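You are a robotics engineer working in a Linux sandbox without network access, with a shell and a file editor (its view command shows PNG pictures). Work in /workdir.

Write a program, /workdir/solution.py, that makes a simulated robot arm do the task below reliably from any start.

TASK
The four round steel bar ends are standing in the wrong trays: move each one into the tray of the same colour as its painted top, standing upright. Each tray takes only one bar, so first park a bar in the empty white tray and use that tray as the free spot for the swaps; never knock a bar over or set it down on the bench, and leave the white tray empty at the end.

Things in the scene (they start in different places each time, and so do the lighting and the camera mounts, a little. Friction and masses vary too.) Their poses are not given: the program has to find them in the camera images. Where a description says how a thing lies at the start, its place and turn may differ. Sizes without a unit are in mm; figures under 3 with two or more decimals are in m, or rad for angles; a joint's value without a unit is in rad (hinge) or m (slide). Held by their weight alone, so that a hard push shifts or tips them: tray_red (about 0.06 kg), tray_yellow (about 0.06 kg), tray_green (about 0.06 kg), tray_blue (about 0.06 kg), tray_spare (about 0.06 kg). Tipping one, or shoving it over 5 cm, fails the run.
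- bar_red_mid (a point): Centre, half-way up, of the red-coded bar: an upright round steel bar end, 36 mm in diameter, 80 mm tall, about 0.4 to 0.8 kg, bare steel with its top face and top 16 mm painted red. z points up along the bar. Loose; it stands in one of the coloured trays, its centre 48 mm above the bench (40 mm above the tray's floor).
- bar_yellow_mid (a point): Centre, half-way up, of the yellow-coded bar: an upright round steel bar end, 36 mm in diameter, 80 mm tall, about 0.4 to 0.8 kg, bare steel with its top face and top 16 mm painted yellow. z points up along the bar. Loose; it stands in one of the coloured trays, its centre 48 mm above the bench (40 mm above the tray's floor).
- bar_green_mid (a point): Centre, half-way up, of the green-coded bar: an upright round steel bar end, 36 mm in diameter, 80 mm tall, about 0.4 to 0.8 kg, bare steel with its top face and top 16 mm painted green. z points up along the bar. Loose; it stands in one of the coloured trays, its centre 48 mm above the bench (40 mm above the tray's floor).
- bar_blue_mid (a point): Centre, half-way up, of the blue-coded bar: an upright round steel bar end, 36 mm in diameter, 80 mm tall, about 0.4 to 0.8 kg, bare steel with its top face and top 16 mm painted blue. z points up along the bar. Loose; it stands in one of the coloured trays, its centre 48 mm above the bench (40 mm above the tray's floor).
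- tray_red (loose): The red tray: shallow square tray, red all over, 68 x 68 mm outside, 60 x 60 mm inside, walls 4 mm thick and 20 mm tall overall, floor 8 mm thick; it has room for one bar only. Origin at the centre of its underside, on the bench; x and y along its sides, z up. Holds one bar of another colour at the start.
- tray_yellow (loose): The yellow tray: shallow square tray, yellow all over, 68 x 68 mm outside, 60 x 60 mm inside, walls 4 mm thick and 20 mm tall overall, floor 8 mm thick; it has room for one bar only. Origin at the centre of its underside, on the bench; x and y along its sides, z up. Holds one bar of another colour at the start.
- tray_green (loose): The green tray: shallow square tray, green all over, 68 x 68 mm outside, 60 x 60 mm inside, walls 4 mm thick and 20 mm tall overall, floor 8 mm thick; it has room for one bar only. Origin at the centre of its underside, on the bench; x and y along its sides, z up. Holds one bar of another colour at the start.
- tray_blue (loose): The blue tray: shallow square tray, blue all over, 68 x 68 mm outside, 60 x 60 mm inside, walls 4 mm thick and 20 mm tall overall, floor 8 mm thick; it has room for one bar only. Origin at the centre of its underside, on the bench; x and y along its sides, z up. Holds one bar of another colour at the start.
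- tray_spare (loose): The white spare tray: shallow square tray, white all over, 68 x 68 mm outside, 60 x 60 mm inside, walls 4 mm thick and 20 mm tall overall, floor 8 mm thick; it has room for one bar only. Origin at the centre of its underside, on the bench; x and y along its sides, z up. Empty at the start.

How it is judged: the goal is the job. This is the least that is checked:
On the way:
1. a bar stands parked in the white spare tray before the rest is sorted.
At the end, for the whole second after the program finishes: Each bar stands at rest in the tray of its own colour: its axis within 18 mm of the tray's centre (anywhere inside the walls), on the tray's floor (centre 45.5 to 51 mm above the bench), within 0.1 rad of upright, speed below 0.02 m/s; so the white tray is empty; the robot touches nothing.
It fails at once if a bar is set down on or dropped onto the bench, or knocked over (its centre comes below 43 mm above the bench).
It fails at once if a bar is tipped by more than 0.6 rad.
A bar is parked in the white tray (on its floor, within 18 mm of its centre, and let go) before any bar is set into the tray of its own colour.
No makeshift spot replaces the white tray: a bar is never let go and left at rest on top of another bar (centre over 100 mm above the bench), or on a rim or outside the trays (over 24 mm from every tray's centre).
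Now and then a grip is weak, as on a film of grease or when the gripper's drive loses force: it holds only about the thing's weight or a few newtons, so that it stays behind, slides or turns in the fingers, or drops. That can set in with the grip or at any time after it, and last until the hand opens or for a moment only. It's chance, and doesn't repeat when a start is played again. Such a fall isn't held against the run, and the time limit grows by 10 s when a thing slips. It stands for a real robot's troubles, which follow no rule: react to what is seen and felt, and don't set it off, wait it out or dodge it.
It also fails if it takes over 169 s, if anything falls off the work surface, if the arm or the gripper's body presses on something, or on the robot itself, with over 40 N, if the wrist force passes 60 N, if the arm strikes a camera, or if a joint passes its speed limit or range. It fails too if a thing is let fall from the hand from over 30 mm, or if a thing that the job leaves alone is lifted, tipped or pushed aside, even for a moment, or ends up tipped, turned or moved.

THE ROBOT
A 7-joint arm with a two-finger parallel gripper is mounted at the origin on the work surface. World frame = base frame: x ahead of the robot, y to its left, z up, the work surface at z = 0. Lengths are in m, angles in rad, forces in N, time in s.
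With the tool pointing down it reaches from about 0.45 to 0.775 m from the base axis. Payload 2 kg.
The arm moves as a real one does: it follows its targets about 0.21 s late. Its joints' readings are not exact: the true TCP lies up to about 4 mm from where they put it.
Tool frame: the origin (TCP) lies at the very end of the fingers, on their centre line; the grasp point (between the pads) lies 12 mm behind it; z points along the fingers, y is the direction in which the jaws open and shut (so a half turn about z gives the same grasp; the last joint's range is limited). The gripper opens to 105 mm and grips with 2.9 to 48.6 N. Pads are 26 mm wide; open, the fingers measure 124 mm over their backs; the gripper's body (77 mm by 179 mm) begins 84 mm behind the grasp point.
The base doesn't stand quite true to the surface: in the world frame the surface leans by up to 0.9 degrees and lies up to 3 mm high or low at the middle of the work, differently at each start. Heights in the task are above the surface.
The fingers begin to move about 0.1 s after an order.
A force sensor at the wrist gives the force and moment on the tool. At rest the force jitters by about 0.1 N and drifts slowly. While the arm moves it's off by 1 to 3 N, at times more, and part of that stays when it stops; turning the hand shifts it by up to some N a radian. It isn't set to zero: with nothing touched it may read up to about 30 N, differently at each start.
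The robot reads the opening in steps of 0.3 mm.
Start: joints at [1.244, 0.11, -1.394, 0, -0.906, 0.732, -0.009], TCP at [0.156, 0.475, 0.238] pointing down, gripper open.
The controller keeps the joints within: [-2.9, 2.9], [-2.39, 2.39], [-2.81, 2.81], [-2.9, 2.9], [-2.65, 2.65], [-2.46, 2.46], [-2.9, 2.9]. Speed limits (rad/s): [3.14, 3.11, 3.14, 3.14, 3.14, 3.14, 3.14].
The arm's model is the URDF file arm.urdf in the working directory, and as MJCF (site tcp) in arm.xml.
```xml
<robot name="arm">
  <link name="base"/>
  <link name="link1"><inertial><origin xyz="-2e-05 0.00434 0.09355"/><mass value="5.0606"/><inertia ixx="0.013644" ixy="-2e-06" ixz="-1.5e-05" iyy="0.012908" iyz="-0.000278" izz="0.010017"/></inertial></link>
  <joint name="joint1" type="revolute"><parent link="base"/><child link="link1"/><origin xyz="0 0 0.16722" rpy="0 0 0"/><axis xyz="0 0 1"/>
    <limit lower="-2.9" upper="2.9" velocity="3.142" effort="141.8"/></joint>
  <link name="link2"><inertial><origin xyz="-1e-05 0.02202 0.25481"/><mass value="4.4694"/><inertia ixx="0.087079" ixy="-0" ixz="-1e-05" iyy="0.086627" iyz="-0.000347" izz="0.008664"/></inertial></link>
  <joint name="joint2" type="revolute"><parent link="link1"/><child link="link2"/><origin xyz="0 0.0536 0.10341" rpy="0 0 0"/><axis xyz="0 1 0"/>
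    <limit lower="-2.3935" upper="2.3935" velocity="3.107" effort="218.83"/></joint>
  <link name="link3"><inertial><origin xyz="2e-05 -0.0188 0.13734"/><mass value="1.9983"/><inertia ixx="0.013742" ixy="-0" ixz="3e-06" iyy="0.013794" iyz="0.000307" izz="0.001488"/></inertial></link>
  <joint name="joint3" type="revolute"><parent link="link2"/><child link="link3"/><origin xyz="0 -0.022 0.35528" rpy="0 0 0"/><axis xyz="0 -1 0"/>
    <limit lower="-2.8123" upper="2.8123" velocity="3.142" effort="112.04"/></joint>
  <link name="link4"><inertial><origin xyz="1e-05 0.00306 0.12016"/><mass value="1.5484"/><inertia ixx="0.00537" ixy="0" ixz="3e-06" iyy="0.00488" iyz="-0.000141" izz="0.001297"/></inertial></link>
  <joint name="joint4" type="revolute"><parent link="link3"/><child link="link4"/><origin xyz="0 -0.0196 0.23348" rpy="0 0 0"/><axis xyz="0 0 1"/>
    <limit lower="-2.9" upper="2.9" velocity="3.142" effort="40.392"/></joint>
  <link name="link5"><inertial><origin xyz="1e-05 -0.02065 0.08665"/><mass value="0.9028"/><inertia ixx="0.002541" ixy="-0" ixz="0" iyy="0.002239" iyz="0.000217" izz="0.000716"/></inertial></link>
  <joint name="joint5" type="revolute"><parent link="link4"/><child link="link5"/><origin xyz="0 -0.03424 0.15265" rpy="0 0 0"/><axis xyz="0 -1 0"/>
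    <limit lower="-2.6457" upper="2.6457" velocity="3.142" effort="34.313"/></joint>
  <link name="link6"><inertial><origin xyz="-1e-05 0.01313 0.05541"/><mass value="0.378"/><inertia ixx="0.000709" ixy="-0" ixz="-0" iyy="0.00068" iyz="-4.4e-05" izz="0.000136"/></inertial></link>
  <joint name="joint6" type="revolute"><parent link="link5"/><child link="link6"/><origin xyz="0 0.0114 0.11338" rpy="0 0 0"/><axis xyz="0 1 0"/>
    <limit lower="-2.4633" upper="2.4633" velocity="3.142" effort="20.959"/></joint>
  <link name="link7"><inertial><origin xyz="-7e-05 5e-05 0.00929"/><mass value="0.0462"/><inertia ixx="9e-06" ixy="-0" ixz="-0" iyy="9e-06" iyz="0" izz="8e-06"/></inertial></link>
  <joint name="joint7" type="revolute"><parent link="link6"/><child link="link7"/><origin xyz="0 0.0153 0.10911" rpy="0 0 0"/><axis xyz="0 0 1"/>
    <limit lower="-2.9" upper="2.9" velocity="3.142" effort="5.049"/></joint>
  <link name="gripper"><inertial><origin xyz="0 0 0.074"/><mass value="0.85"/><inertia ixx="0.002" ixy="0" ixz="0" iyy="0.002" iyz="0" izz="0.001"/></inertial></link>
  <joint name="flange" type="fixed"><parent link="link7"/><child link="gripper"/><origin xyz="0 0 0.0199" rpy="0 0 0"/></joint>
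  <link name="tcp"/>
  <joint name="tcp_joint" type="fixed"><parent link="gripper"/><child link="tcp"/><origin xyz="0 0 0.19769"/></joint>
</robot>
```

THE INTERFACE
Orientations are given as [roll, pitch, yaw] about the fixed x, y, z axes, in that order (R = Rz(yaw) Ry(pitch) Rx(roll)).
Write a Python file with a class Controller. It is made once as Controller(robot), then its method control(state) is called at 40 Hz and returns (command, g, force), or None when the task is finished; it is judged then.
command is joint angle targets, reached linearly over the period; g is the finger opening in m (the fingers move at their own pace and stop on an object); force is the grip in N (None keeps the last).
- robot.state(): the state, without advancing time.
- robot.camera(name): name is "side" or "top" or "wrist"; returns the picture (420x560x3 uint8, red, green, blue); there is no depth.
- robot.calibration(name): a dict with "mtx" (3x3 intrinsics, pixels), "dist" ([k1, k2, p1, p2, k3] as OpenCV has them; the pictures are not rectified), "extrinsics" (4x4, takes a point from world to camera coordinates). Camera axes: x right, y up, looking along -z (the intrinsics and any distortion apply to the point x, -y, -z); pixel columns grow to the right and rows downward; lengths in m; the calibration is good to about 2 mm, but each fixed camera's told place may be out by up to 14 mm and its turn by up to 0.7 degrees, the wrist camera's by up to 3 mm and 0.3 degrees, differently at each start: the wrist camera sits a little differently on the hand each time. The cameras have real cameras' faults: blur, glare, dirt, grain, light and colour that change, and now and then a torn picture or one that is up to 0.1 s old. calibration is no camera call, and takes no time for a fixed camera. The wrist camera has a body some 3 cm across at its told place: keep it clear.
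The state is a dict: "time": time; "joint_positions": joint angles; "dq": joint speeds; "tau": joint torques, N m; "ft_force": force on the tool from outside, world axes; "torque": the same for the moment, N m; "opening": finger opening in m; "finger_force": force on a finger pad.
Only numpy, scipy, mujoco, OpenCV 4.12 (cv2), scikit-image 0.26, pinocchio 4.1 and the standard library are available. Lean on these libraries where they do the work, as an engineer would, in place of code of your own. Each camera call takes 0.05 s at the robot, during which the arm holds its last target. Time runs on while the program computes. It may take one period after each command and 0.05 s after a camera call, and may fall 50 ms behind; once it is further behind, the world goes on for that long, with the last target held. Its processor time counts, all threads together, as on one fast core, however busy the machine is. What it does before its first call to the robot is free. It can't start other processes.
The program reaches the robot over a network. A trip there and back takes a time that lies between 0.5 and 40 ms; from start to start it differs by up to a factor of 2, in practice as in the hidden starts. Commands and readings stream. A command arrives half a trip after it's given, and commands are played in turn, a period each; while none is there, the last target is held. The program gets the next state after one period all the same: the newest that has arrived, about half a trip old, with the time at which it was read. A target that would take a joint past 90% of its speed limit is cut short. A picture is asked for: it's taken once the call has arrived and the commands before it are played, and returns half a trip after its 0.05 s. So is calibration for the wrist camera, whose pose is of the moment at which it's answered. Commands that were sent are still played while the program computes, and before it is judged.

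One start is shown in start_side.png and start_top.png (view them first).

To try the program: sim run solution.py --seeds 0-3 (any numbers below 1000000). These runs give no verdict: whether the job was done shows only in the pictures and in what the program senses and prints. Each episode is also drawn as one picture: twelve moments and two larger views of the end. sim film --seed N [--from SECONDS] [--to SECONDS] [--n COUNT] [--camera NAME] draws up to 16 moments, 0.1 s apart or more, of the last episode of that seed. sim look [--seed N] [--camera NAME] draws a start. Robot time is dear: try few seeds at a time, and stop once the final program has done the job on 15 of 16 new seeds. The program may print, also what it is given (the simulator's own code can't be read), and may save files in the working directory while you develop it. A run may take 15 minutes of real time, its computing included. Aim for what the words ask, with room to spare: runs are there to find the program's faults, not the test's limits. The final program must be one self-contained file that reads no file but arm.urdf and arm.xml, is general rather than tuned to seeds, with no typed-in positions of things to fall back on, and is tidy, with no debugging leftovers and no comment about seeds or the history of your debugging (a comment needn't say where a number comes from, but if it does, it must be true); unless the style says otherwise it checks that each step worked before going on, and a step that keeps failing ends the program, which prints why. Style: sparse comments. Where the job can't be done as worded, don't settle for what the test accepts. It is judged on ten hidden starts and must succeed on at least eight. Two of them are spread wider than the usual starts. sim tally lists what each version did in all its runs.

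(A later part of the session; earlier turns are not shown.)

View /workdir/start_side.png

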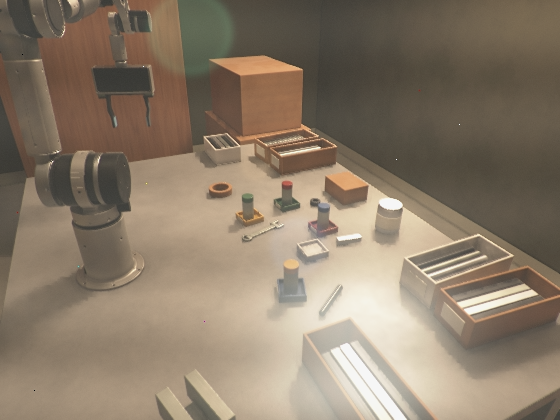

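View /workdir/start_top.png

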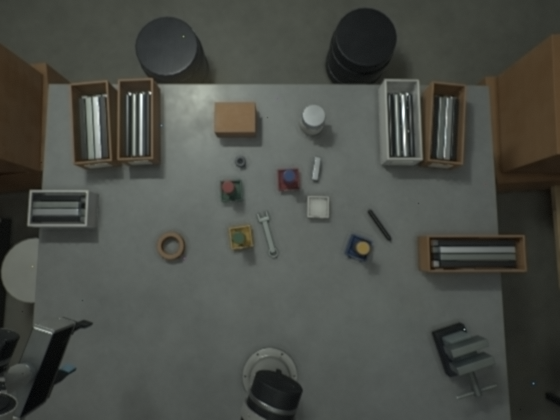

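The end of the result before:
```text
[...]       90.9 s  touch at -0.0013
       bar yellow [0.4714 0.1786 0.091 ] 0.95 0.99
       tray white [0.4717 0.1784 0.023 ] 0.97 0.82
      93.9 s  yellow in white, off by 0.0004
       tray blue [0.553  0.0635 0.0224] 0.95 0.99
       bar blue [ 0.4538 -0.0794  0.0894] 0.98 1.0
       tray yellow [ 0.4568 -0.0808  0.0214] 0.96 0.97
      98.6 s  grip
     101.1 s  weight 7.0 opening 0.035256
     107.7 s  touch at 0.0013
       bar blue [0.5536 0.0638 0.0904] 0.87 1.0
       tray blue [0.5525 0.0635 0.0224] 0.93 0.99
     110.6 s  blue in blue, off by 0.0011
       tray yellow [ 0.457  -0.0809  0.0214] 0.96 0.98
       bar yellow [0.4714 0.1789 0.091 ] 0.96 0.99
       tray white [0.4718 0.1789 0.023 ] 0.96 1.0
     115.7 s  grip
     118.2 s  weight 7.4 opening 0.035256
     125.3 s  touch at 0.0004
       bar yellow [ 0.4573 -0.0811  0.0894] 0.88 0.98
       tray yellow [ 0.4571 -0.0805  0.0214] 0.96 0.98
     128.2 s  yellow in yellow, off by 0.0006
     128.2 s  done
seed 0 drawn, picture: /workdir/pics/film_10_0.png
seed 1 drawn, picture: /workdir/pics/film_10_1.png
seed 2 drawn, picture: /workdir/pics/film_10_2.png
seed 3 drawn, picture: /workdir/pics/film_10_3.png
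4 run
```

```bash
cd /workdir; cat > dev/pl.py <<'E'
import pickle,sys,numpy as np,cv2
sh,log=pickle.load(open(f'dev/log_{sys.argv[1]}.pkl','rb')); t0,t1=map(float,sys.argv[2:4]); k=int(sys.argv[4]) if len(sys.argv)>4 else 2
np.set_printoptions(precision=3,suppress=True,linewidth=200)
L=[l for l in log if t0<=l[0]['time']<=t1]; f0=L[0][0]['ft_force']; m0=L[0][0]['torque']
for st,p,g,f,tcp in L[::k]: print(f"{st['time']:.2f} cz {p[2]*1e3:.1f} tcp {(tcp*1e3).round(1)} F {(st['ft_force']-f0).round(1)} M {st['torque']-m0} op {st['opening']*1e3:.1f} ff {st['finger_force']:.1f}")
E
python3 dev/pl.py 54176 94.2 96.9 2; echo; python3 dev/pl.py 54176 76.5 82.5 4; python3 dev/pl.py 54176 85.1 86.8 1; sim film --seed 2 --from 94.5 --to 97.5 --n 12 --camera wrist
```

```text
94.21 cz 46.6 tcp [ 471.7 -270.3   47.3] F [0. 0. 0.] M [0. 0. 0.] op 79.9 ff 0.0
94.26 cz 46.6 tcp [ 471.6 -270.3   47.2] F [ 0.1 -0.   0.2] M [ 0.002  0.006 -0.004] op 79.9 ff 0.0
94.31 cz 46.6 tcp [ 471.6 -270.3   47.1] F [ 0.2 -0.1  0.2] M [0.021 0.016 0.01 ] op 79.9 ff 0.0
94.36 cz 46.6 tcp [ 471.6 -270.2   47. ] F [0.2 0.1 0.2] M [ 0.02   0.018 -0.009] op 79.9 ff 0.0
94.41 cz 46.6 tcp [ 471.5 -270.2   46.9] F [0.2 0.  0.2] M [ 0.011  0.005 -0.002] op 78.6 ff 0.0
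94.46 cz 46.6 tcp [ 471.5 -270.2   46.8] F [0.2 0.1 0.3] M [ 0.016  0.017 -0.016] op 73.0 ff 0.0
94.51 cz 46.6 tcp [ 471.5 -270.2   46.8] F [0.1 0.1 0.2] M [ 0.027 -0.    -0.005] op 65.2 ff 0.0
94.56 cz 46.6 tcp [ 471.5 -270.2   46.7] F [0.3 0.1 0.2] M [ 0.008  0.016 -0.01 ] op 56.8 ff 0.0
94.61 cz 46.6 tcp [ 471.4 -270.2   46.7] F [0.2 0.1 0.2] M [ 0.019 -0.002 -0.008] op 48.4 ff 0.0
94.66 cz 46.6 tcp [ 471.4 -270.2   46.7] F [0.3 0.  0.2] M [ 0.032  0.016 -0.011] op 39.6 ff 0.0
94.71 cz 46.6 tcp [ 471.4 -270.2   46.7] F [-0.2 -0.7  1.1] M [ 0.044 -0.003 -0.001] op 35.3 ff 45.0
94.76 cz 46.6 tcp [ 471.4 -270.2   46.7] F [0.3 0.1 0.5] M [0.011 0.    0.018] op 35.3 ff 45.0
94.81 cz 46.6 tcp [ 471.4 -270.2   46.7] F [0.2 0.1 0.8] M [ 0.058 -0.026  0.008] op 35.3 ff 45.0
94.86 cz 46.6 tcp [ 471.4 -270.2   46.7] F [ 0.1 -0.1  0.8] M [ 0.05  -0.011  0.005] op 35.3 ff 45.0
94.91 cz 46.6 tcp [ 471.4 -270.2   46.7] F [0.2 0.2 0.7] M [ 0.055 -0.024  0.02 ] op 35.3 ff 45.0
94.96 cz 46.6 tcp [ 471.4 -270.2   46.7] F [0.1 0.1 0.8] M [ 0.053 -0.018  0.012] op 35.3 ff 45.0
95.01 cz 46.6 tcp [ 471.4 -270.2   46.7] F [0.  0.2 0.8] M [ 0.07  -0.034 -0.004] op 35.3 ff 45.0
95.06 cz 46.6 tcp [ 471.4 -270.2   46.7] F [0.  0.1 0.7] M [ 0.074 -0.016  0.011] op 35.3 ff 45.0
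95.11 cz 47.1 tcp [ 471.4 -270.2   46.7] F [0.2 0.2 0.8] M [ 0.053 -0.003  0.009] op 35.3 ff 45.0
95.16 cz 48.5 tcp [ 471.4 -270.2   46.7] F [0.2 0.1 0.8] M [ 0.05  -0.014  0.019] op 35.3 ff 45.0
95.21 cz 50.8 tcp [ 471.4 -270.2   46.7] F [0.2 0.  0.9] M [ 0.069 -0.017  0.015] op 35.3 ff 45.0
95.26 cz 53.9 tcp [ 471.4 -270.2   46.7] F [0.2 0.3 0.8] M [ 0.045 -0.018  0.002] op 35.3 ff 45.0
95.31 cz 58.0 tcp [ 471.4 -270.2   46.7] F [0.2 0.1 0.8] M [ 0.06  -0.038  0.025] op 35.3 ff 45.0
95.36 cz 62.7 tcp [ 471.4 -270.2   46.7] F [0.1 0.1 0.8] M [ 0.073 -0.015 -0.002] op 35.3 ff 45.0
95.41 cz 68.2 tcp [ 471.1 -270.    46.7] F [ 1.2 -0.3 -6.2] M [-0.047 -0.104 -0.011] op 35.3 ff 45.0
95.46 cz 74.2 tcp [ 469.2 -268.9   47.7] F [ 0.4  0.  -7.3] M [ 0.027  0.009 -0.016] op 35.3 ff 45.0
95.51 cz 80.8 tcp [ 467.5 -268.    50.8] F [-0.4  1.1 -4.8] M [0.086 0.093 0.004] op 35.3 ff 40.7
95.56 cz 87.7 tcp [ 467.8 -268.1   56.2] F [-0.4  0.7 -3.9] M [ 0.08   0.119 -0.008] op 35.3 ff 38.9
95.61 cz 94.9 tcp [ 469.2 -268.9   63. ] F [ 0.3  0.3 -3.7] M [0.038 0.062 0.008] op 35.3 ff 38.7
95.66 cz 102.4 tcp [ 470.3 -269.6   70.2] F [-0.3  0.5 -3.7] M [ 0.054  0.042 -0.007] op 35.3 ff 38.7
95.71 cz 109.8 tcp [ 470.9 -270.    77.6] F [ 0.  -0.3 -3.4] M [ 0.013  0.088 -0.004] op 34.9 ff 38.7
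95.76 cz 117.2 tcp [ 471.2 -270.1   84.9] F [-0.8 -0.1 -3.3] M [0.006 0.13  0.006] op 33.7 ff 38.4
95.81 cz 124.5 tcp [ 471.8 -270.5   92.6] F [ 0.2 -0.1 -0.2] M [0.01  0.012 0.011] op 16.8 ff 0.0
95.86 cz 131.4 tcp [ 472.4 -270.8  100.3] F [ 0.2 -0.3  0.4] M [-0.002  0.015  0.004] op 5.9 ff 0.0
95.91 cz 138.0 tcp [ 472.5 -270.9  107.9] F [-0.4 -0.1  0.3] M [ 0.009  0.02  -0.007] op 2.2 ff 0.0
95.96 cz 144.0 tcp [ 472.4 -270.8  115.1] F [ 0.2 -0.2  0.3] M [-0.014  0.004  0.009] op 0.6 ff 0.0
96.01 cz 149.5 tcp [ 472.3 -270.7  122.1] F [0.4 0.1 0. ] M [0.007 0.02  0.009] op 0.3 ff 0.0
96.06 cz 154.2 tcp [ 472.1 -270.7  128.8] F [ 0.4 -0.5 -0. ] M [ 0.028  0.024 -0.006] op 0.3 ff 0.0
96.11 cz 158.2 tcp [ 472.1 -270.6  135.1] F [-0.2  0.   0.2] M [0.006 0.03  0.006] op 0.3 ff 0.0
96.16 cz 161.4 tcp [ 472.  -270.6  141.1] F [ 0.1 -0.1 -0.2] M [ 0.001  0.045 -0.001] op 0.3 ff 0.0
96.21 cz 163.7 tcp [ 471.9 -270.6  146.5] F [ 0.3  0.1 -0.4] M [0.029 0.023 0.005] op 0.3 ff 0.0
96.26 cz 165.1 tcp [ 471.9 -270.5  151.3] F [ 0.5 -0.6  0.2] M [ 0.022  0.028 -0.003] op 0.3 ff 0.0
96.31 cz 165.6 tcp [ 471.9 -270.5  155.3] F [ 0.2 -0.3  0.4] M [-0.003  0.038  0.013] op 0.3 ff 0.0
96.36 cz 165.6 tcp [ 471.8 -270.5  158.6] F [0.2 0.  0.5] M [-0.004  0.009  0.021] op 0.3 ff 0.0
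96.41 cz 165.6 tcp [ 471.8 -270.5  161.1] F [ 0.  -0.   0.2] M [ 0.01   0.017 -0.013] op 0.3 ff 0.0
96.46 cz 165.6 tcp [ 471.7 -270.4  162.8] F [-0.1  0.1  0.2] M [0.018 0.013 0.002] op 0.3 ff 0.0
96.51 cz 165.6 tcp [ 471.6 -270.3  163.8] F [-0.1  0.   0.2] M [0.014 0.014 0.009] op 0.3 ff 0.0
96.56 cz 165.6 tcp [ 471.4 -270.2  164.3] F [0.1 0.  0.1] M [0.007 0.004 0.018] op 0.3 ff 0.0
96.61 cz 165.6 tcp [ 471.3 -270.2  164.6] F [ 0.1  0.1 -0. ] M [-0.001  0.01   0.01 ] op 0.3 ff 0.0
96.66 cz 165.6 tcp [ 471.2 -270.1  164.8] F [ 0.   0.3 -0.1] M [0.004 0.017 0.015] op 0.3 ff 0.0
96.71 cz 165.6 tcp [ 471.2 -270.1  165. ] F [ 0.1  0.  -0.1] M [0.024 0.028 0.02 ] op 0.3 ff 0.0
96.76 cz 165.6 tcp [ 471.2 -270.1  165.1] F [ 0.2 -0.  -0.1] M [-0.007  0.019  0.002] op 0.3 ff 0.0
96.81 cz 165.6 tcp [ 471.2 -270.1  165.2] F [ 0.2  0.1 -0. ] M [0.001 0.006 0.008] op 0.3 ff 0.0
96.86 cz 165.6 tcp [ 471.2 -270.1  165.3] F [ 0.1  0.  -0.1] M [ 0.013  0.013 -0.004] op 0.3 ff 0.0

76.51 cz 51.5 tcp [453.1 203.4  52.1] F [0. 0. 0.] M [0. 0. 0.] op 79.9 ff 0.0
76.61 cz 51.5 tcp [453.  203.4  51.9] F [0.  0.  0.1] M [0.013 0.001 0.   ] op 79.9 ff 0.0
76.71 cz 51.5 tcp [452.9 203.3  51.7] F [ 0.   0.1 -0.1] M [ 0.003 -0.     0.002] op 73.0 ff 0.0
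76.81 cz 51.5 tcp [452.9 203.3  51.6] F [-0.1  0.1 -0.1] M [-0.004 -0.026  0.003] op 56.8 ff 0.0
76.91 cz 51.5 tcp [452.9 203.3  51.5] F [ 0.1  0.1 -0.2] M [-0.024 -0.005  0.011] op 39.6 ff 0.0
77.01 cz 51.5 tcp [452.8 203.4  51.6] F [0.  0.  0.6] M [ 0.029 -0.008 -0.004] op 35.3 ff 45.0
77.11 cz 51.5 tcp [452.8 203.4  51.5] F [-0.   0.1  0.9] M [0.033 0.022 0.017] op 35.3 ff 45.0
77.21 cz 51.5 tcp [452.8 203.4  51.5] F [-0.   0.1  0.6] M [0.029 0.002 0.009] op 35.3 ff 45.0
77.31 cz 51.5 tcp [452.8 203.4  51.5] F [0.1 0.  0.8] M [0.029 0.031 0.017] op 35.3 ff 45.0
77.41 cz 53.3 tcp [452.8 203.4  51.5] F [ 0.1 -0.   0.9] M [ 0.029 -0.001  0.016] op 35.3 ff 45.0
77.51 cz 58.8 tcp [452.8 203.4  51.5] F [0.1 0.  0.7] M [0.016 0.021 0.001] op 35.3 ff 45.0
77.61 cz 67.6 tcp [452.8 203.4  51.6] F [-0.  -0.   0.9] M [0.027 0.01  0.01 ] op 35.3 ff 45.0
77.71 cz 79.1 tcp [450.2 202.2  52.8] F [ 0.4 -0.1 -8.9] M [0.024 0.003 0.006] op 35.3 ff 45.0
77.81 cz 92.6 tcp [448.4 201.4  61. ] F [-0.3 -0.4 -8.7] M [-0.035  0.117  0.003] op 35.3 ff 45.0
77.91 cz 107.2 tcp [451.5 202.8  74.9] F [ 0.5  0.3 -7.7] M [ 0.029 -0.051 -0.007] op 35.3 ff 45.0
78.01 cz 122.1 tcp [452.7 203.3  89.7] F [ 0.7  0.1 -8. ] M [ 0.011 -0.006  0.007] op 35.3 ff 45.0
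78.11 cz 136.3 tcp [452.7 203.8 104.4] F [ 0.3  0.2 -8. ] M [ 0.04   0.02  -0.001] op 35.3 ff 45.0
78.21 cz 148.9 tcp [452.9 203.9 119.1] F [ 0.5 -0.1 -7.7] M [-0.005 -0.001  0.006] op 35.3 ff 45.0
78.31 cz 159.1 tcp [453.  204.  133.1] F [-0.2  0.7 -7. ] M [-0.003  0.012  0.012] op 35.3 ff 45.0
78.41 cz 166.3 tcp [453.1 204.  145.7] F [ 0.2  0.1 -7.8] M [-0.004  0.008  0.01 ] op 35.3 ff 45.0
78.51 cz 170.0 tcp [453.1 204.  156. ] F [ 0.1  0.2 -7.4] M [ 0.004 -0.005  0.007] op 35.3 ff 45.0
78.61 cz 170.5 tcp [453.  204.  163.4] F [ 0.3  0.  -7. ] M [0.01  0.007 0.005] op 35.3 ff 45.0
78.71 cz 170.5 tcp [452.9 203.9 167.6] F [ 0.2  0.1 -6.9] M [ 0.014 -0.015  0.003] op 35.3 ff 45.0
78.81 cz 170.5 tcp [452.6 203.8 169.2] F [ 0.2  0.3 -7.3] M [0.005 0.001 0.002] op 35.3 ff 45.0
78.91 cz 170.5 tcp [452.4 203.7 169.7] F [ 0.1  0.3 -7.5] M [-0.005  0.009 -0.004] op 35.3 ff 45.0
79.01 cz 170.5 tcp [452.4 203.7 169.9] F [ 0.2  0.1 -7.4] M [-0.001  0.017  0.011] op 35.3 ff 45.0
79.11 cz 170.5 tcp [452.5 203.7 170.2] F [ 0.3  0.1 -7.5] M [0.002 0.014 0.001] op 35.3 ff 45.0
79.27 cz 170.4 tcp [452.5 203.7 170.3] F [ 0.1  0.3 -7.6] M [-0.007  0.005 -0.008] op 35.3 ff 45.0
79.37 cz 170.4 tcp [452.9 203.8 170.9] F [-0.3  0.5 -8. ] M [0.06  0.087 0.001] op 35.3 ff 45.0
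79.47 cz 170.3 tcp [455.8 203.2 173.3] F [-0.7  0.7 -7. ] M [0.026 0.089 0.016] op 35.3 ff 45.0
79.57 cz 170.2 tcp [462.2 201.5 173.4] F [-1.2  0.1 -6.6] M [-0.007  0.201  0.014] op 35.3 ff 45.0
79.67 cz 170.0 tcp [474.6 199.5 172. ] F [-0.6  0.7 -8.1] M [0.03  0.052 0.009] op 35.3 ff 45.0
79.77 cz 169.9 tcp [489.6 196.2 171.2] F [-0.2 -0.2 -6.9] M [0.016 0.069 0.006] op 35.3 ff 45.0
79.87 cz 169.7 tcp [506.8 191.8 170.9] F [-0.8  0.  -7.7] M [0.014 0.022 0.009] op 35.3 ff 45.0
79.97 cz 169.6 tcp [525.1 186.7 170.7] F [ 0.2 -0.4 -7.3] M [ 0.015  0.013 -0.004] op 35.3 ff 45.0
80.07 cz 169.5 tcp [542.7 181.2 170.4] F [ 0.6 -0.1 -8.1] M [-0.015 -0.037  0.001] op 35.3 ff 45.0
80.17 cz 169.4 tcp [558.1 175.7 170. ] F [ 0.1 -0.3 -8. ] M [-0.037 -0.053  0.004] op 35.3 ff 45.0
80.27 cz 169.4 tcp [570.1 171.1 169.7] F [ 0.7 -0.7 -7.6] M [-0.06  -0.052 -0.002] op 35.3 ff 45.0
80.37 cz 169.4 tcp [577.6 168.2 169.4] F [ 0.5 -0.4 -7.3] M [-0.03  -0.054  0.002] op 35.3 ff 45.0
80.47 cz 169.4 tcp [580.7 167.1 169.4] F [ 0.5 -0.2 -7.3] M [-0.033  0.01   0.014] op 35.3 ff 45.0
80.57 cz 169.4 tcp [581.7 166.9 169.6] F [-0.1 -0.3 -7.6] M [-0.013  0.045  0.004] op 35.3 ff 45.0
80.67 cz 169.4 tcp [582.3 166.9 169.8] F [-0.   0.1 -7.5] M [-0.023  0.047 -0.013] op 35.3 ff 45.0
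80.82 cz 168.1 tcp [582.7 166.8 169.7] F [-0.2  0.1 -7.5] M [-0.006  0.067  0.009] op 35.3 ff 45.0
80.92 cz 162.3 tcp [582.8 166.7 169.5] F [-0.2 -0.  -7.4] M [-0.008  0.073 -0.021] op 35.3 ff 45.0
81.02 cz 152.6 tcp [583.3 166.8 168.9] F [-0.5  0.1 -7.3] M [-0.032  0.069  0.011] op 35.3 ff 45.0
81.12 cz 140.2 tcp [585.5 167.4 165.5] F [ 1.  -0.  -6.1] M [ 0.027 -0.048 -0.02 ] op 35.3 ff 45.0
81.22 cz 126.5 tcp [585.  167.2 155.5] F [-0.1 -0.1 -5.9] M [-0.001  0.06  -0.012] op 35.3 ff 45.0
81.32 cz 113.2 tcp [583.6 166.8 142.4] F [-0.4  0.4 -6.9] M [-0.01   0.084 -0.007] op 35.3 ff 45.0
81.42 cz 102.0 tcp [583.2 166.7 128.9] F [ 0.1  0.3 -6.8] M [-0.019  0.04   0.006] op 35.3 ff 45.0
81.52 cz 94.1 tcp [583.  166.6 116. ] F [ 0.2  0.9 -7.6] M [-0.009  0.044 -0.016] op 35.3 ff 45.0
81.62 cz 90.6 tcp [582.8 166.5 105. ] F [ 0.4  0.5 -7.9] M [-0.021  0.041  0.003] op 35.3 ff 45.0
81.72 cz 90.4 tcp [582.6 166.5  97. ] F [-0.1  0.  -8.1] M [0.    0.065 0.002] op 35.3 ff 45.0
81.82 cz 90.4 tcp [582.7 166.5  92.9] F [-0.4 -0.1 -7.9] M [-0.012  0.068 -0.017] op 35.3 ff 45.0
81.92 cz 90.4 tcp [583.1 166.6  91.6] F [-0.1 -0.  -7.4] M [-0.015  0.052  0.005] op 35.3 ff 45.0
82.02 cz 90.4 tcp [583.3 166.7  91.3] F [-0.1  0.  -7.3] M [0.01  0.053 0.015] op 35.3 ff 45.0
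82.12 cz 90.1 tcp [583.3 166.7  91. ] F [-0.1 -0.  -7.4] M [ 0.001  0.053 -0.   ] op 35.3 ff 45.0
82.22 cz 88.9 tcp [583.2 166.6  90.7] F [-0.2  0.2 -7.3] M [ 0.066  0.073 -0.003] op 35.3 ff 45.0
82.32 cz 87.7 tcp [583.4 166.2  90.2] F [-0.1 -0.1 -7.1] M [-0.017  0.047  0.004] op 35.3 ff 45.0
82.42 cz 86.5 tcp [583.3 166.2  89.1] F [-0.1 -0.  -7.4] M [0.004 0.058 0.001] op 35.3 ff 45.0
85.12 cz 54.1 tcp [583.2 166.1  56.8] F [0. 0. 0.] M [0. 0. 0.] op 35.3 ff 45.0
85.14 cz 53.8 tcp [583.2 166.1  56.5] F [-0.4  0.   0.1] M [ 0.019 -0.013  0.005] op 35.3 ff 45.0
85.17 cz 53.5 tcp [583.2 166.1  56.2] F [-0.2  0.  -0. ] M [0.017 0.003 0.009] op 35.3 ff 45.0
85.19 cz 53.2 tcp [583.2 166.1  55.9] F [-0.4  0.2  0.2] M [ 0.019 -0.003  0.004] op 35.3 ff 45.0
85.22 cz 52.9 tcp [583.2 166.1  55.6] F [-0.3  0.2  0. ] M [-0.    -0.014 -0.   ] op 35.3 ff 45.0
85.24 cz 52.6 tcp [583.2 166.1  55.3] F [-0.2  0.1  0.2] M [-0.004 -0.002  0.009] op 35.3 ff 45.0
85.27 cz 52.3 tcp [583.2 166.1  55. ] F [-0.3  0.1 -0.1] M [ 0.014 -0.012 -0.006] op 35.3 ff 45.0
85.29 cz 52.0 tcp [583.2 166.1  54.7] F [-0.4  0.  -0. ] M [-0.009 -0.018  0.   ] op 35.3 ff 45.0
85.32 cz 51.7 tcp [583.2 166.1  54.4] F [-0.4  0.2  0.1] M [-0.012 -0.018  0.018] op 35.3 ff 45.0
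85.34 cz 51.4 tcp [583.2 166.1  54.1] F [-0.5  0.2 -0.1] M [ 0.004 -0.007  0.021] op 35.3 ff 45.0
85.37 cz 51.1 tcp [583.2 166.1  53.8] F [-0.3  0.2 -0. ] M [-0.004 -0.001  0.009] op 35.3 ff 45.0
85.39 cz 50.8 tcp [583.2 166.1  53.5] F [-0.4  0.  -0.1] M [ 0.025 -0.022  0.004] op 35.3 ff 45.0
85.42 cz 50.5 tcp [583.2 166.1  53.2] F [-0.5 -0.   0. ] M [-0.019 -0.005  0.005] op 35.3 ff 45.0
85.44 cz 50.2 tcp [583.2 166.1  52.9] F [-0.4 -0.   0.2] M [0.015 0.004 0.007] op 35.3 ff 45.0
85.47 cz 49.9 tcp [583.2 166.1  52.6] F [-0.3 -0.2 -0. ] M [-0.01  -0.022  0.004] op 35.3 ff 45.0
85.49 cz 49.6 tcp [583.2 166.1  52.3] F [-0.5  0.   0. ] M [ 0.009 -0.012  0.013] op 35.3 ff 45.0
85.52 cz 49.3 tcp [583.2 166.1  52. ] F [-0.5 -0.2  0.3] M [ 0.    -0.004  0.009] op 35.3 ff 45.0
85.54 cz 49.0 tcp [583.2 166.1  51.7] F [-0.6 -0.2  2.3] M [-0.014 -0.03   0.012] op 35.3 ff 45.0
85.57 cz 51.6 tcp [583.3 166.2  51.6] F [-1.8 -0.8  8.3] M [-0.124  0.245  0.018] op 35.3 ff 45.0
85.59 cz 51.6 tcp [583.3 166.2  51.6] F [-2.3 -0.9  9.4] M [-0.16   0.372  0.013] op 35.3 ff 45.0
85.62 cz 51.6 tcp [583.3 166.2  51.6] F [-2.1 -1.   9.1] M [-0.165  0.361  0.024] op 35.3 ff 45.0
85.64 cz 51.6 tcp [583.3 166.2  51.6] F [-2.1 -0.9  9.2] M [-0.152  0.341  0.013] op 35.3 ff 45.0
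85.67 cz 51.6 tcp [583.3 166.2  51.6] F [-2.  -0.9  9.1] M [-0.15   0.369  0.015] op 35.3 ff 45.0
85.69 cz 51.6 tcp [583.3 166.2  51.6] F [-2.1 -1.   9.1] M [-0.168  0.367  0.013] op 35.3 ff 45.0
85.72 cz 51.6 tcp [583.3 166.2  51.6] F [-2.1 -1.   9.1] M [-0.146  0.37   0.007] op 35.3 ff 45.0
85.74 cz 51.6 tcp [583.3 166.2  51.6] F [-2.  -1.   9.1] M [-0.152  0.349  0.002] op 35.3 ff 45.0
85.77 cz 51.6 tcp [583.3 166.2  51.6] F [-2.  -1.   9.2] M [-0.171  0.351  0.014] op 35.3 ff 45.0
85.79 cz 51.6 tcp [583.3 166.2  51.6] F [-2.  -0.9  9.1] M [-0.151  0.357  0.007] op 35.3 ff 45.0
85.82 cz 51.6 tcp [583.3 166.2  51.6] F [-2.  -1.   9.2] M [-0.154  0.358  0.015] op 35.3 ff 45.0
85.84 cz 51.6 tcp [583.3 166.2  51.6] F [-2.2 -1.1  9.2] M [-0.168  0.361  0.023] op 35.3 ff 45.0
85.87 cz 51.6 tcp [583.3 166.2  51.6] F [-2.  -1.   9.1] M [-0.165  0.376  0.022] op 35.3 ff 45.0
85.89 cz 51.6 tcp [583.3 166.2  51.6] F [-2.  -0.9  9.1] M [-0.164  0.359  0.021] op 35.3 ff 45.0
85.92 cz 51.6 tcp [583.3 166.2  51.6] F [-2.1 -0.9  9.1] M [-0.149  0.37   0.003] op 35.3 ff 45.0
85.94 cz 51.6 tcp [583.3 166.2  51.6] F [-2.1 -1.1  9.1] M [-0.156  0.36   0.015] op 35.3 ff 45.0
85.97 cz 51.6 tcp [583.3 166.2  51.6] F [-2.  -0.9  9.2] M [-0.156  0.37  -0.002] op 35.3 ff 45.0
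85.99 cz 51.6 tcp [583.3 166.2  51.6] F [-2.1 -1.   9.2] M [-0.146  0.357  0.015] op 35.3 ff 45.0
86.02 cz 51.6 tcp [583.3 166.2  51.6] F [-1.9 -1.   9.1] M [-0.155  0.357 -0.001] op 35.3 ff 45.0
86.04 cz 51.6 tcp [583.3 166.2  51.6] F [-2.1 -1.   9.2] M [-0.163  0.365  0.018] op 35.3 ff 45.0
86.07 cz 51.6 tcp [583.3 166.2  51.6] F [-2.1 -0.9  9.2] M [-0.166  0.377  0.003] op 35.3 ff 45.0
86.09 cz 51.6 tcp [583.4 166.2  51.6] F [-0.6  0.   7.1] M [-0.007 -0.022  0.019] op 36.5 ff 0.0
86.12 cz 51.6 tcp [583.7 166.3  51.6] F [-0.6  0.3  7.1] M [ 0.004 -0.009 -0.004] op 39.0 ff 0.0
86.14 cz 51.6 tcp [583.8 166.3  51.6] F [-0.4 -0.1  7.3] M [-0.035 -0.041 -0.   ] op 42.4 ff 0.0
86.17 cz 51.6 tcp [583.8 166.3  51.6] F [-0.5  0.1  7.2] M [-0.006 -0.015 -0.006] op 46.2 ff 0.0
86.19 cz 51.6 tcp [583.9 166.3  51.6] F [-0.4 -0.2  7.4] M [-0.005 -0.047  0.014] op 49.9 ff 0.0
86.22 cz 51.6 tcp [583.9 166.3  51.6] F [-0.6 -0.   7.3] M [ 0.002 -0.04   0.021] op 54.3 ff 0.0
86.24 cz 51.6 tcp [583.8 166.3  51.6] F [-0.5 -0.1  7.3] M [-0.01  -0.033  0.001] op 58.3 ff 0.0
86.27 cz 51.6 tcp [583.9 166.3  51.6] F [-0.5  0.1  7.4] M [-0.014 -0.016 -0.004] op 62.7 ff 0.0
86.29 cz 51.6 tcp [583.8 166.3  51.6] F [-0.4  0.   7.2] M [-0.027 -0.028  0.021] op 67.1 ff 0.0
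86.32 cz 51.6 tcp [583.8 166.3  51.6] F [-0.5  0.   7.2] M [-0.005 -0.022  0.021] op 71.1 ff 0.0
86.34 cz 51.6 tcp [583.9 166.3  51.6] F [-0.4 -0.1  7.3] M [-0.014 -0.032  0.004] op 74.9 ff 0.0
86.37 cz 51.6 tcp [583.8 166.3  51.6] F [-0.5 -0.1  7.3] M [-0.008 -0.023  0.   ] op 77.1 ff 0.0
86.39 cz 51.6 tcp [583.9 166.3  51.6] F [-0.4 -0.2  7.2] M [-0.003 -0.021  0.004] op 78.3 ff 0.0
86.42 cz 51.6 tcp [583.8 166.3  51.6] F [-0.4 -0.1  7.3] M [-0.015 -0.01   0.012] op 78.9 ff 0.0
86.44 cz 51.6 tcp [583.8 166.3  51.6] F [-0.5  0.   7.3] M [-0.021 -0.02   0.002] op 79.2 ff 0.0
86.47 cz 51.6 tcp [583.8 166.3  51.6] F [-0.4  0.   7.3] M [ 0.    -0.008  0.022] op 79.6 ff 0.0
86.49 cz 51.6 tcp [583.9 166.3  51.6] F [-0.5 -0.1  7.3] M [-0.002 -0.027  0.013] op 79.9 ff 0.0
86.52 cz 51.6 tcp [583.8 166.3  51.6] F [-0.4  0.   7.4] M [-0.011 -0.022  0.009] op 79.9 ff 0.0
86.54 cz 51.6 tcp [583.9 166.3  51.6] F [-0.5 -0.1  7.3] M [-0.015 -0.028  0.009] op 79.9 ff 0.0
86.57 cz 51.6 tcp [583.8 166.3  51.6] F [-0.5 -0.2  7.3] M [-0.029 -0.015 -0.002] op 79.9 ff 0.0
86.59 cz 51.6 tcp [583.9 166.3  51.6] F [-0.4 -0.   7.3] M [-0.025 -0.048 -0.003] op 79.9 ff 0.0
86.62 cz 51.6 tcp [583.9 166.3  51.6] F [-0.4 -0.1  7.3] M [-0.011 -0.009  0.004] op 79.9 ff 0.0
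86.64 cz 51.6 tcp [583.9 166.3  51.6] F [-0.3 -0.1  7.2] M [-0.008 -0.026  0.01 ] op 79.9 ff 0.0
86.67 cz 51.9 tcp [583.9 166.3  51.6] F [-0.4 -0.1  7.3] M [-0.006 -0.037 -0.004] op 79.9 ff 0.0
86.69 cz 52.7 tcp [583.8 166.4  51.6] F [-0.4 -0.3  7.5] M [-0.025 -0.02   0.006] op 79.9 ff 0.0
86.72 cz 54.1 tcp [583.8 166.6  51.6] F [-0.5 -0.2  7.2] M [-0.005 -0.007  0.017] op 79.9 ff 0.0
86.74 cz 56.0 tcp [583.7 166.7  51.6] F [-0.5 -0.1  7.2] M [-0.008 -0.033  0.009] op 79.9 ff 0.0
86.77 cz 58.4 tcp [583.7 166.7  51.6] F [-0.4 -0.1  7.2] M [-0.009 -0.022 -0.004] op 79.9 ff 0.0
86.79 cz 61.2 tcp [583.7 166.7  51.6] F [-0.5 -0.3  7.3] M [-0.013 -0.034  0.012] op 79.9 ff 0.0
picture: /workdir/pics/part_0_2.png
```

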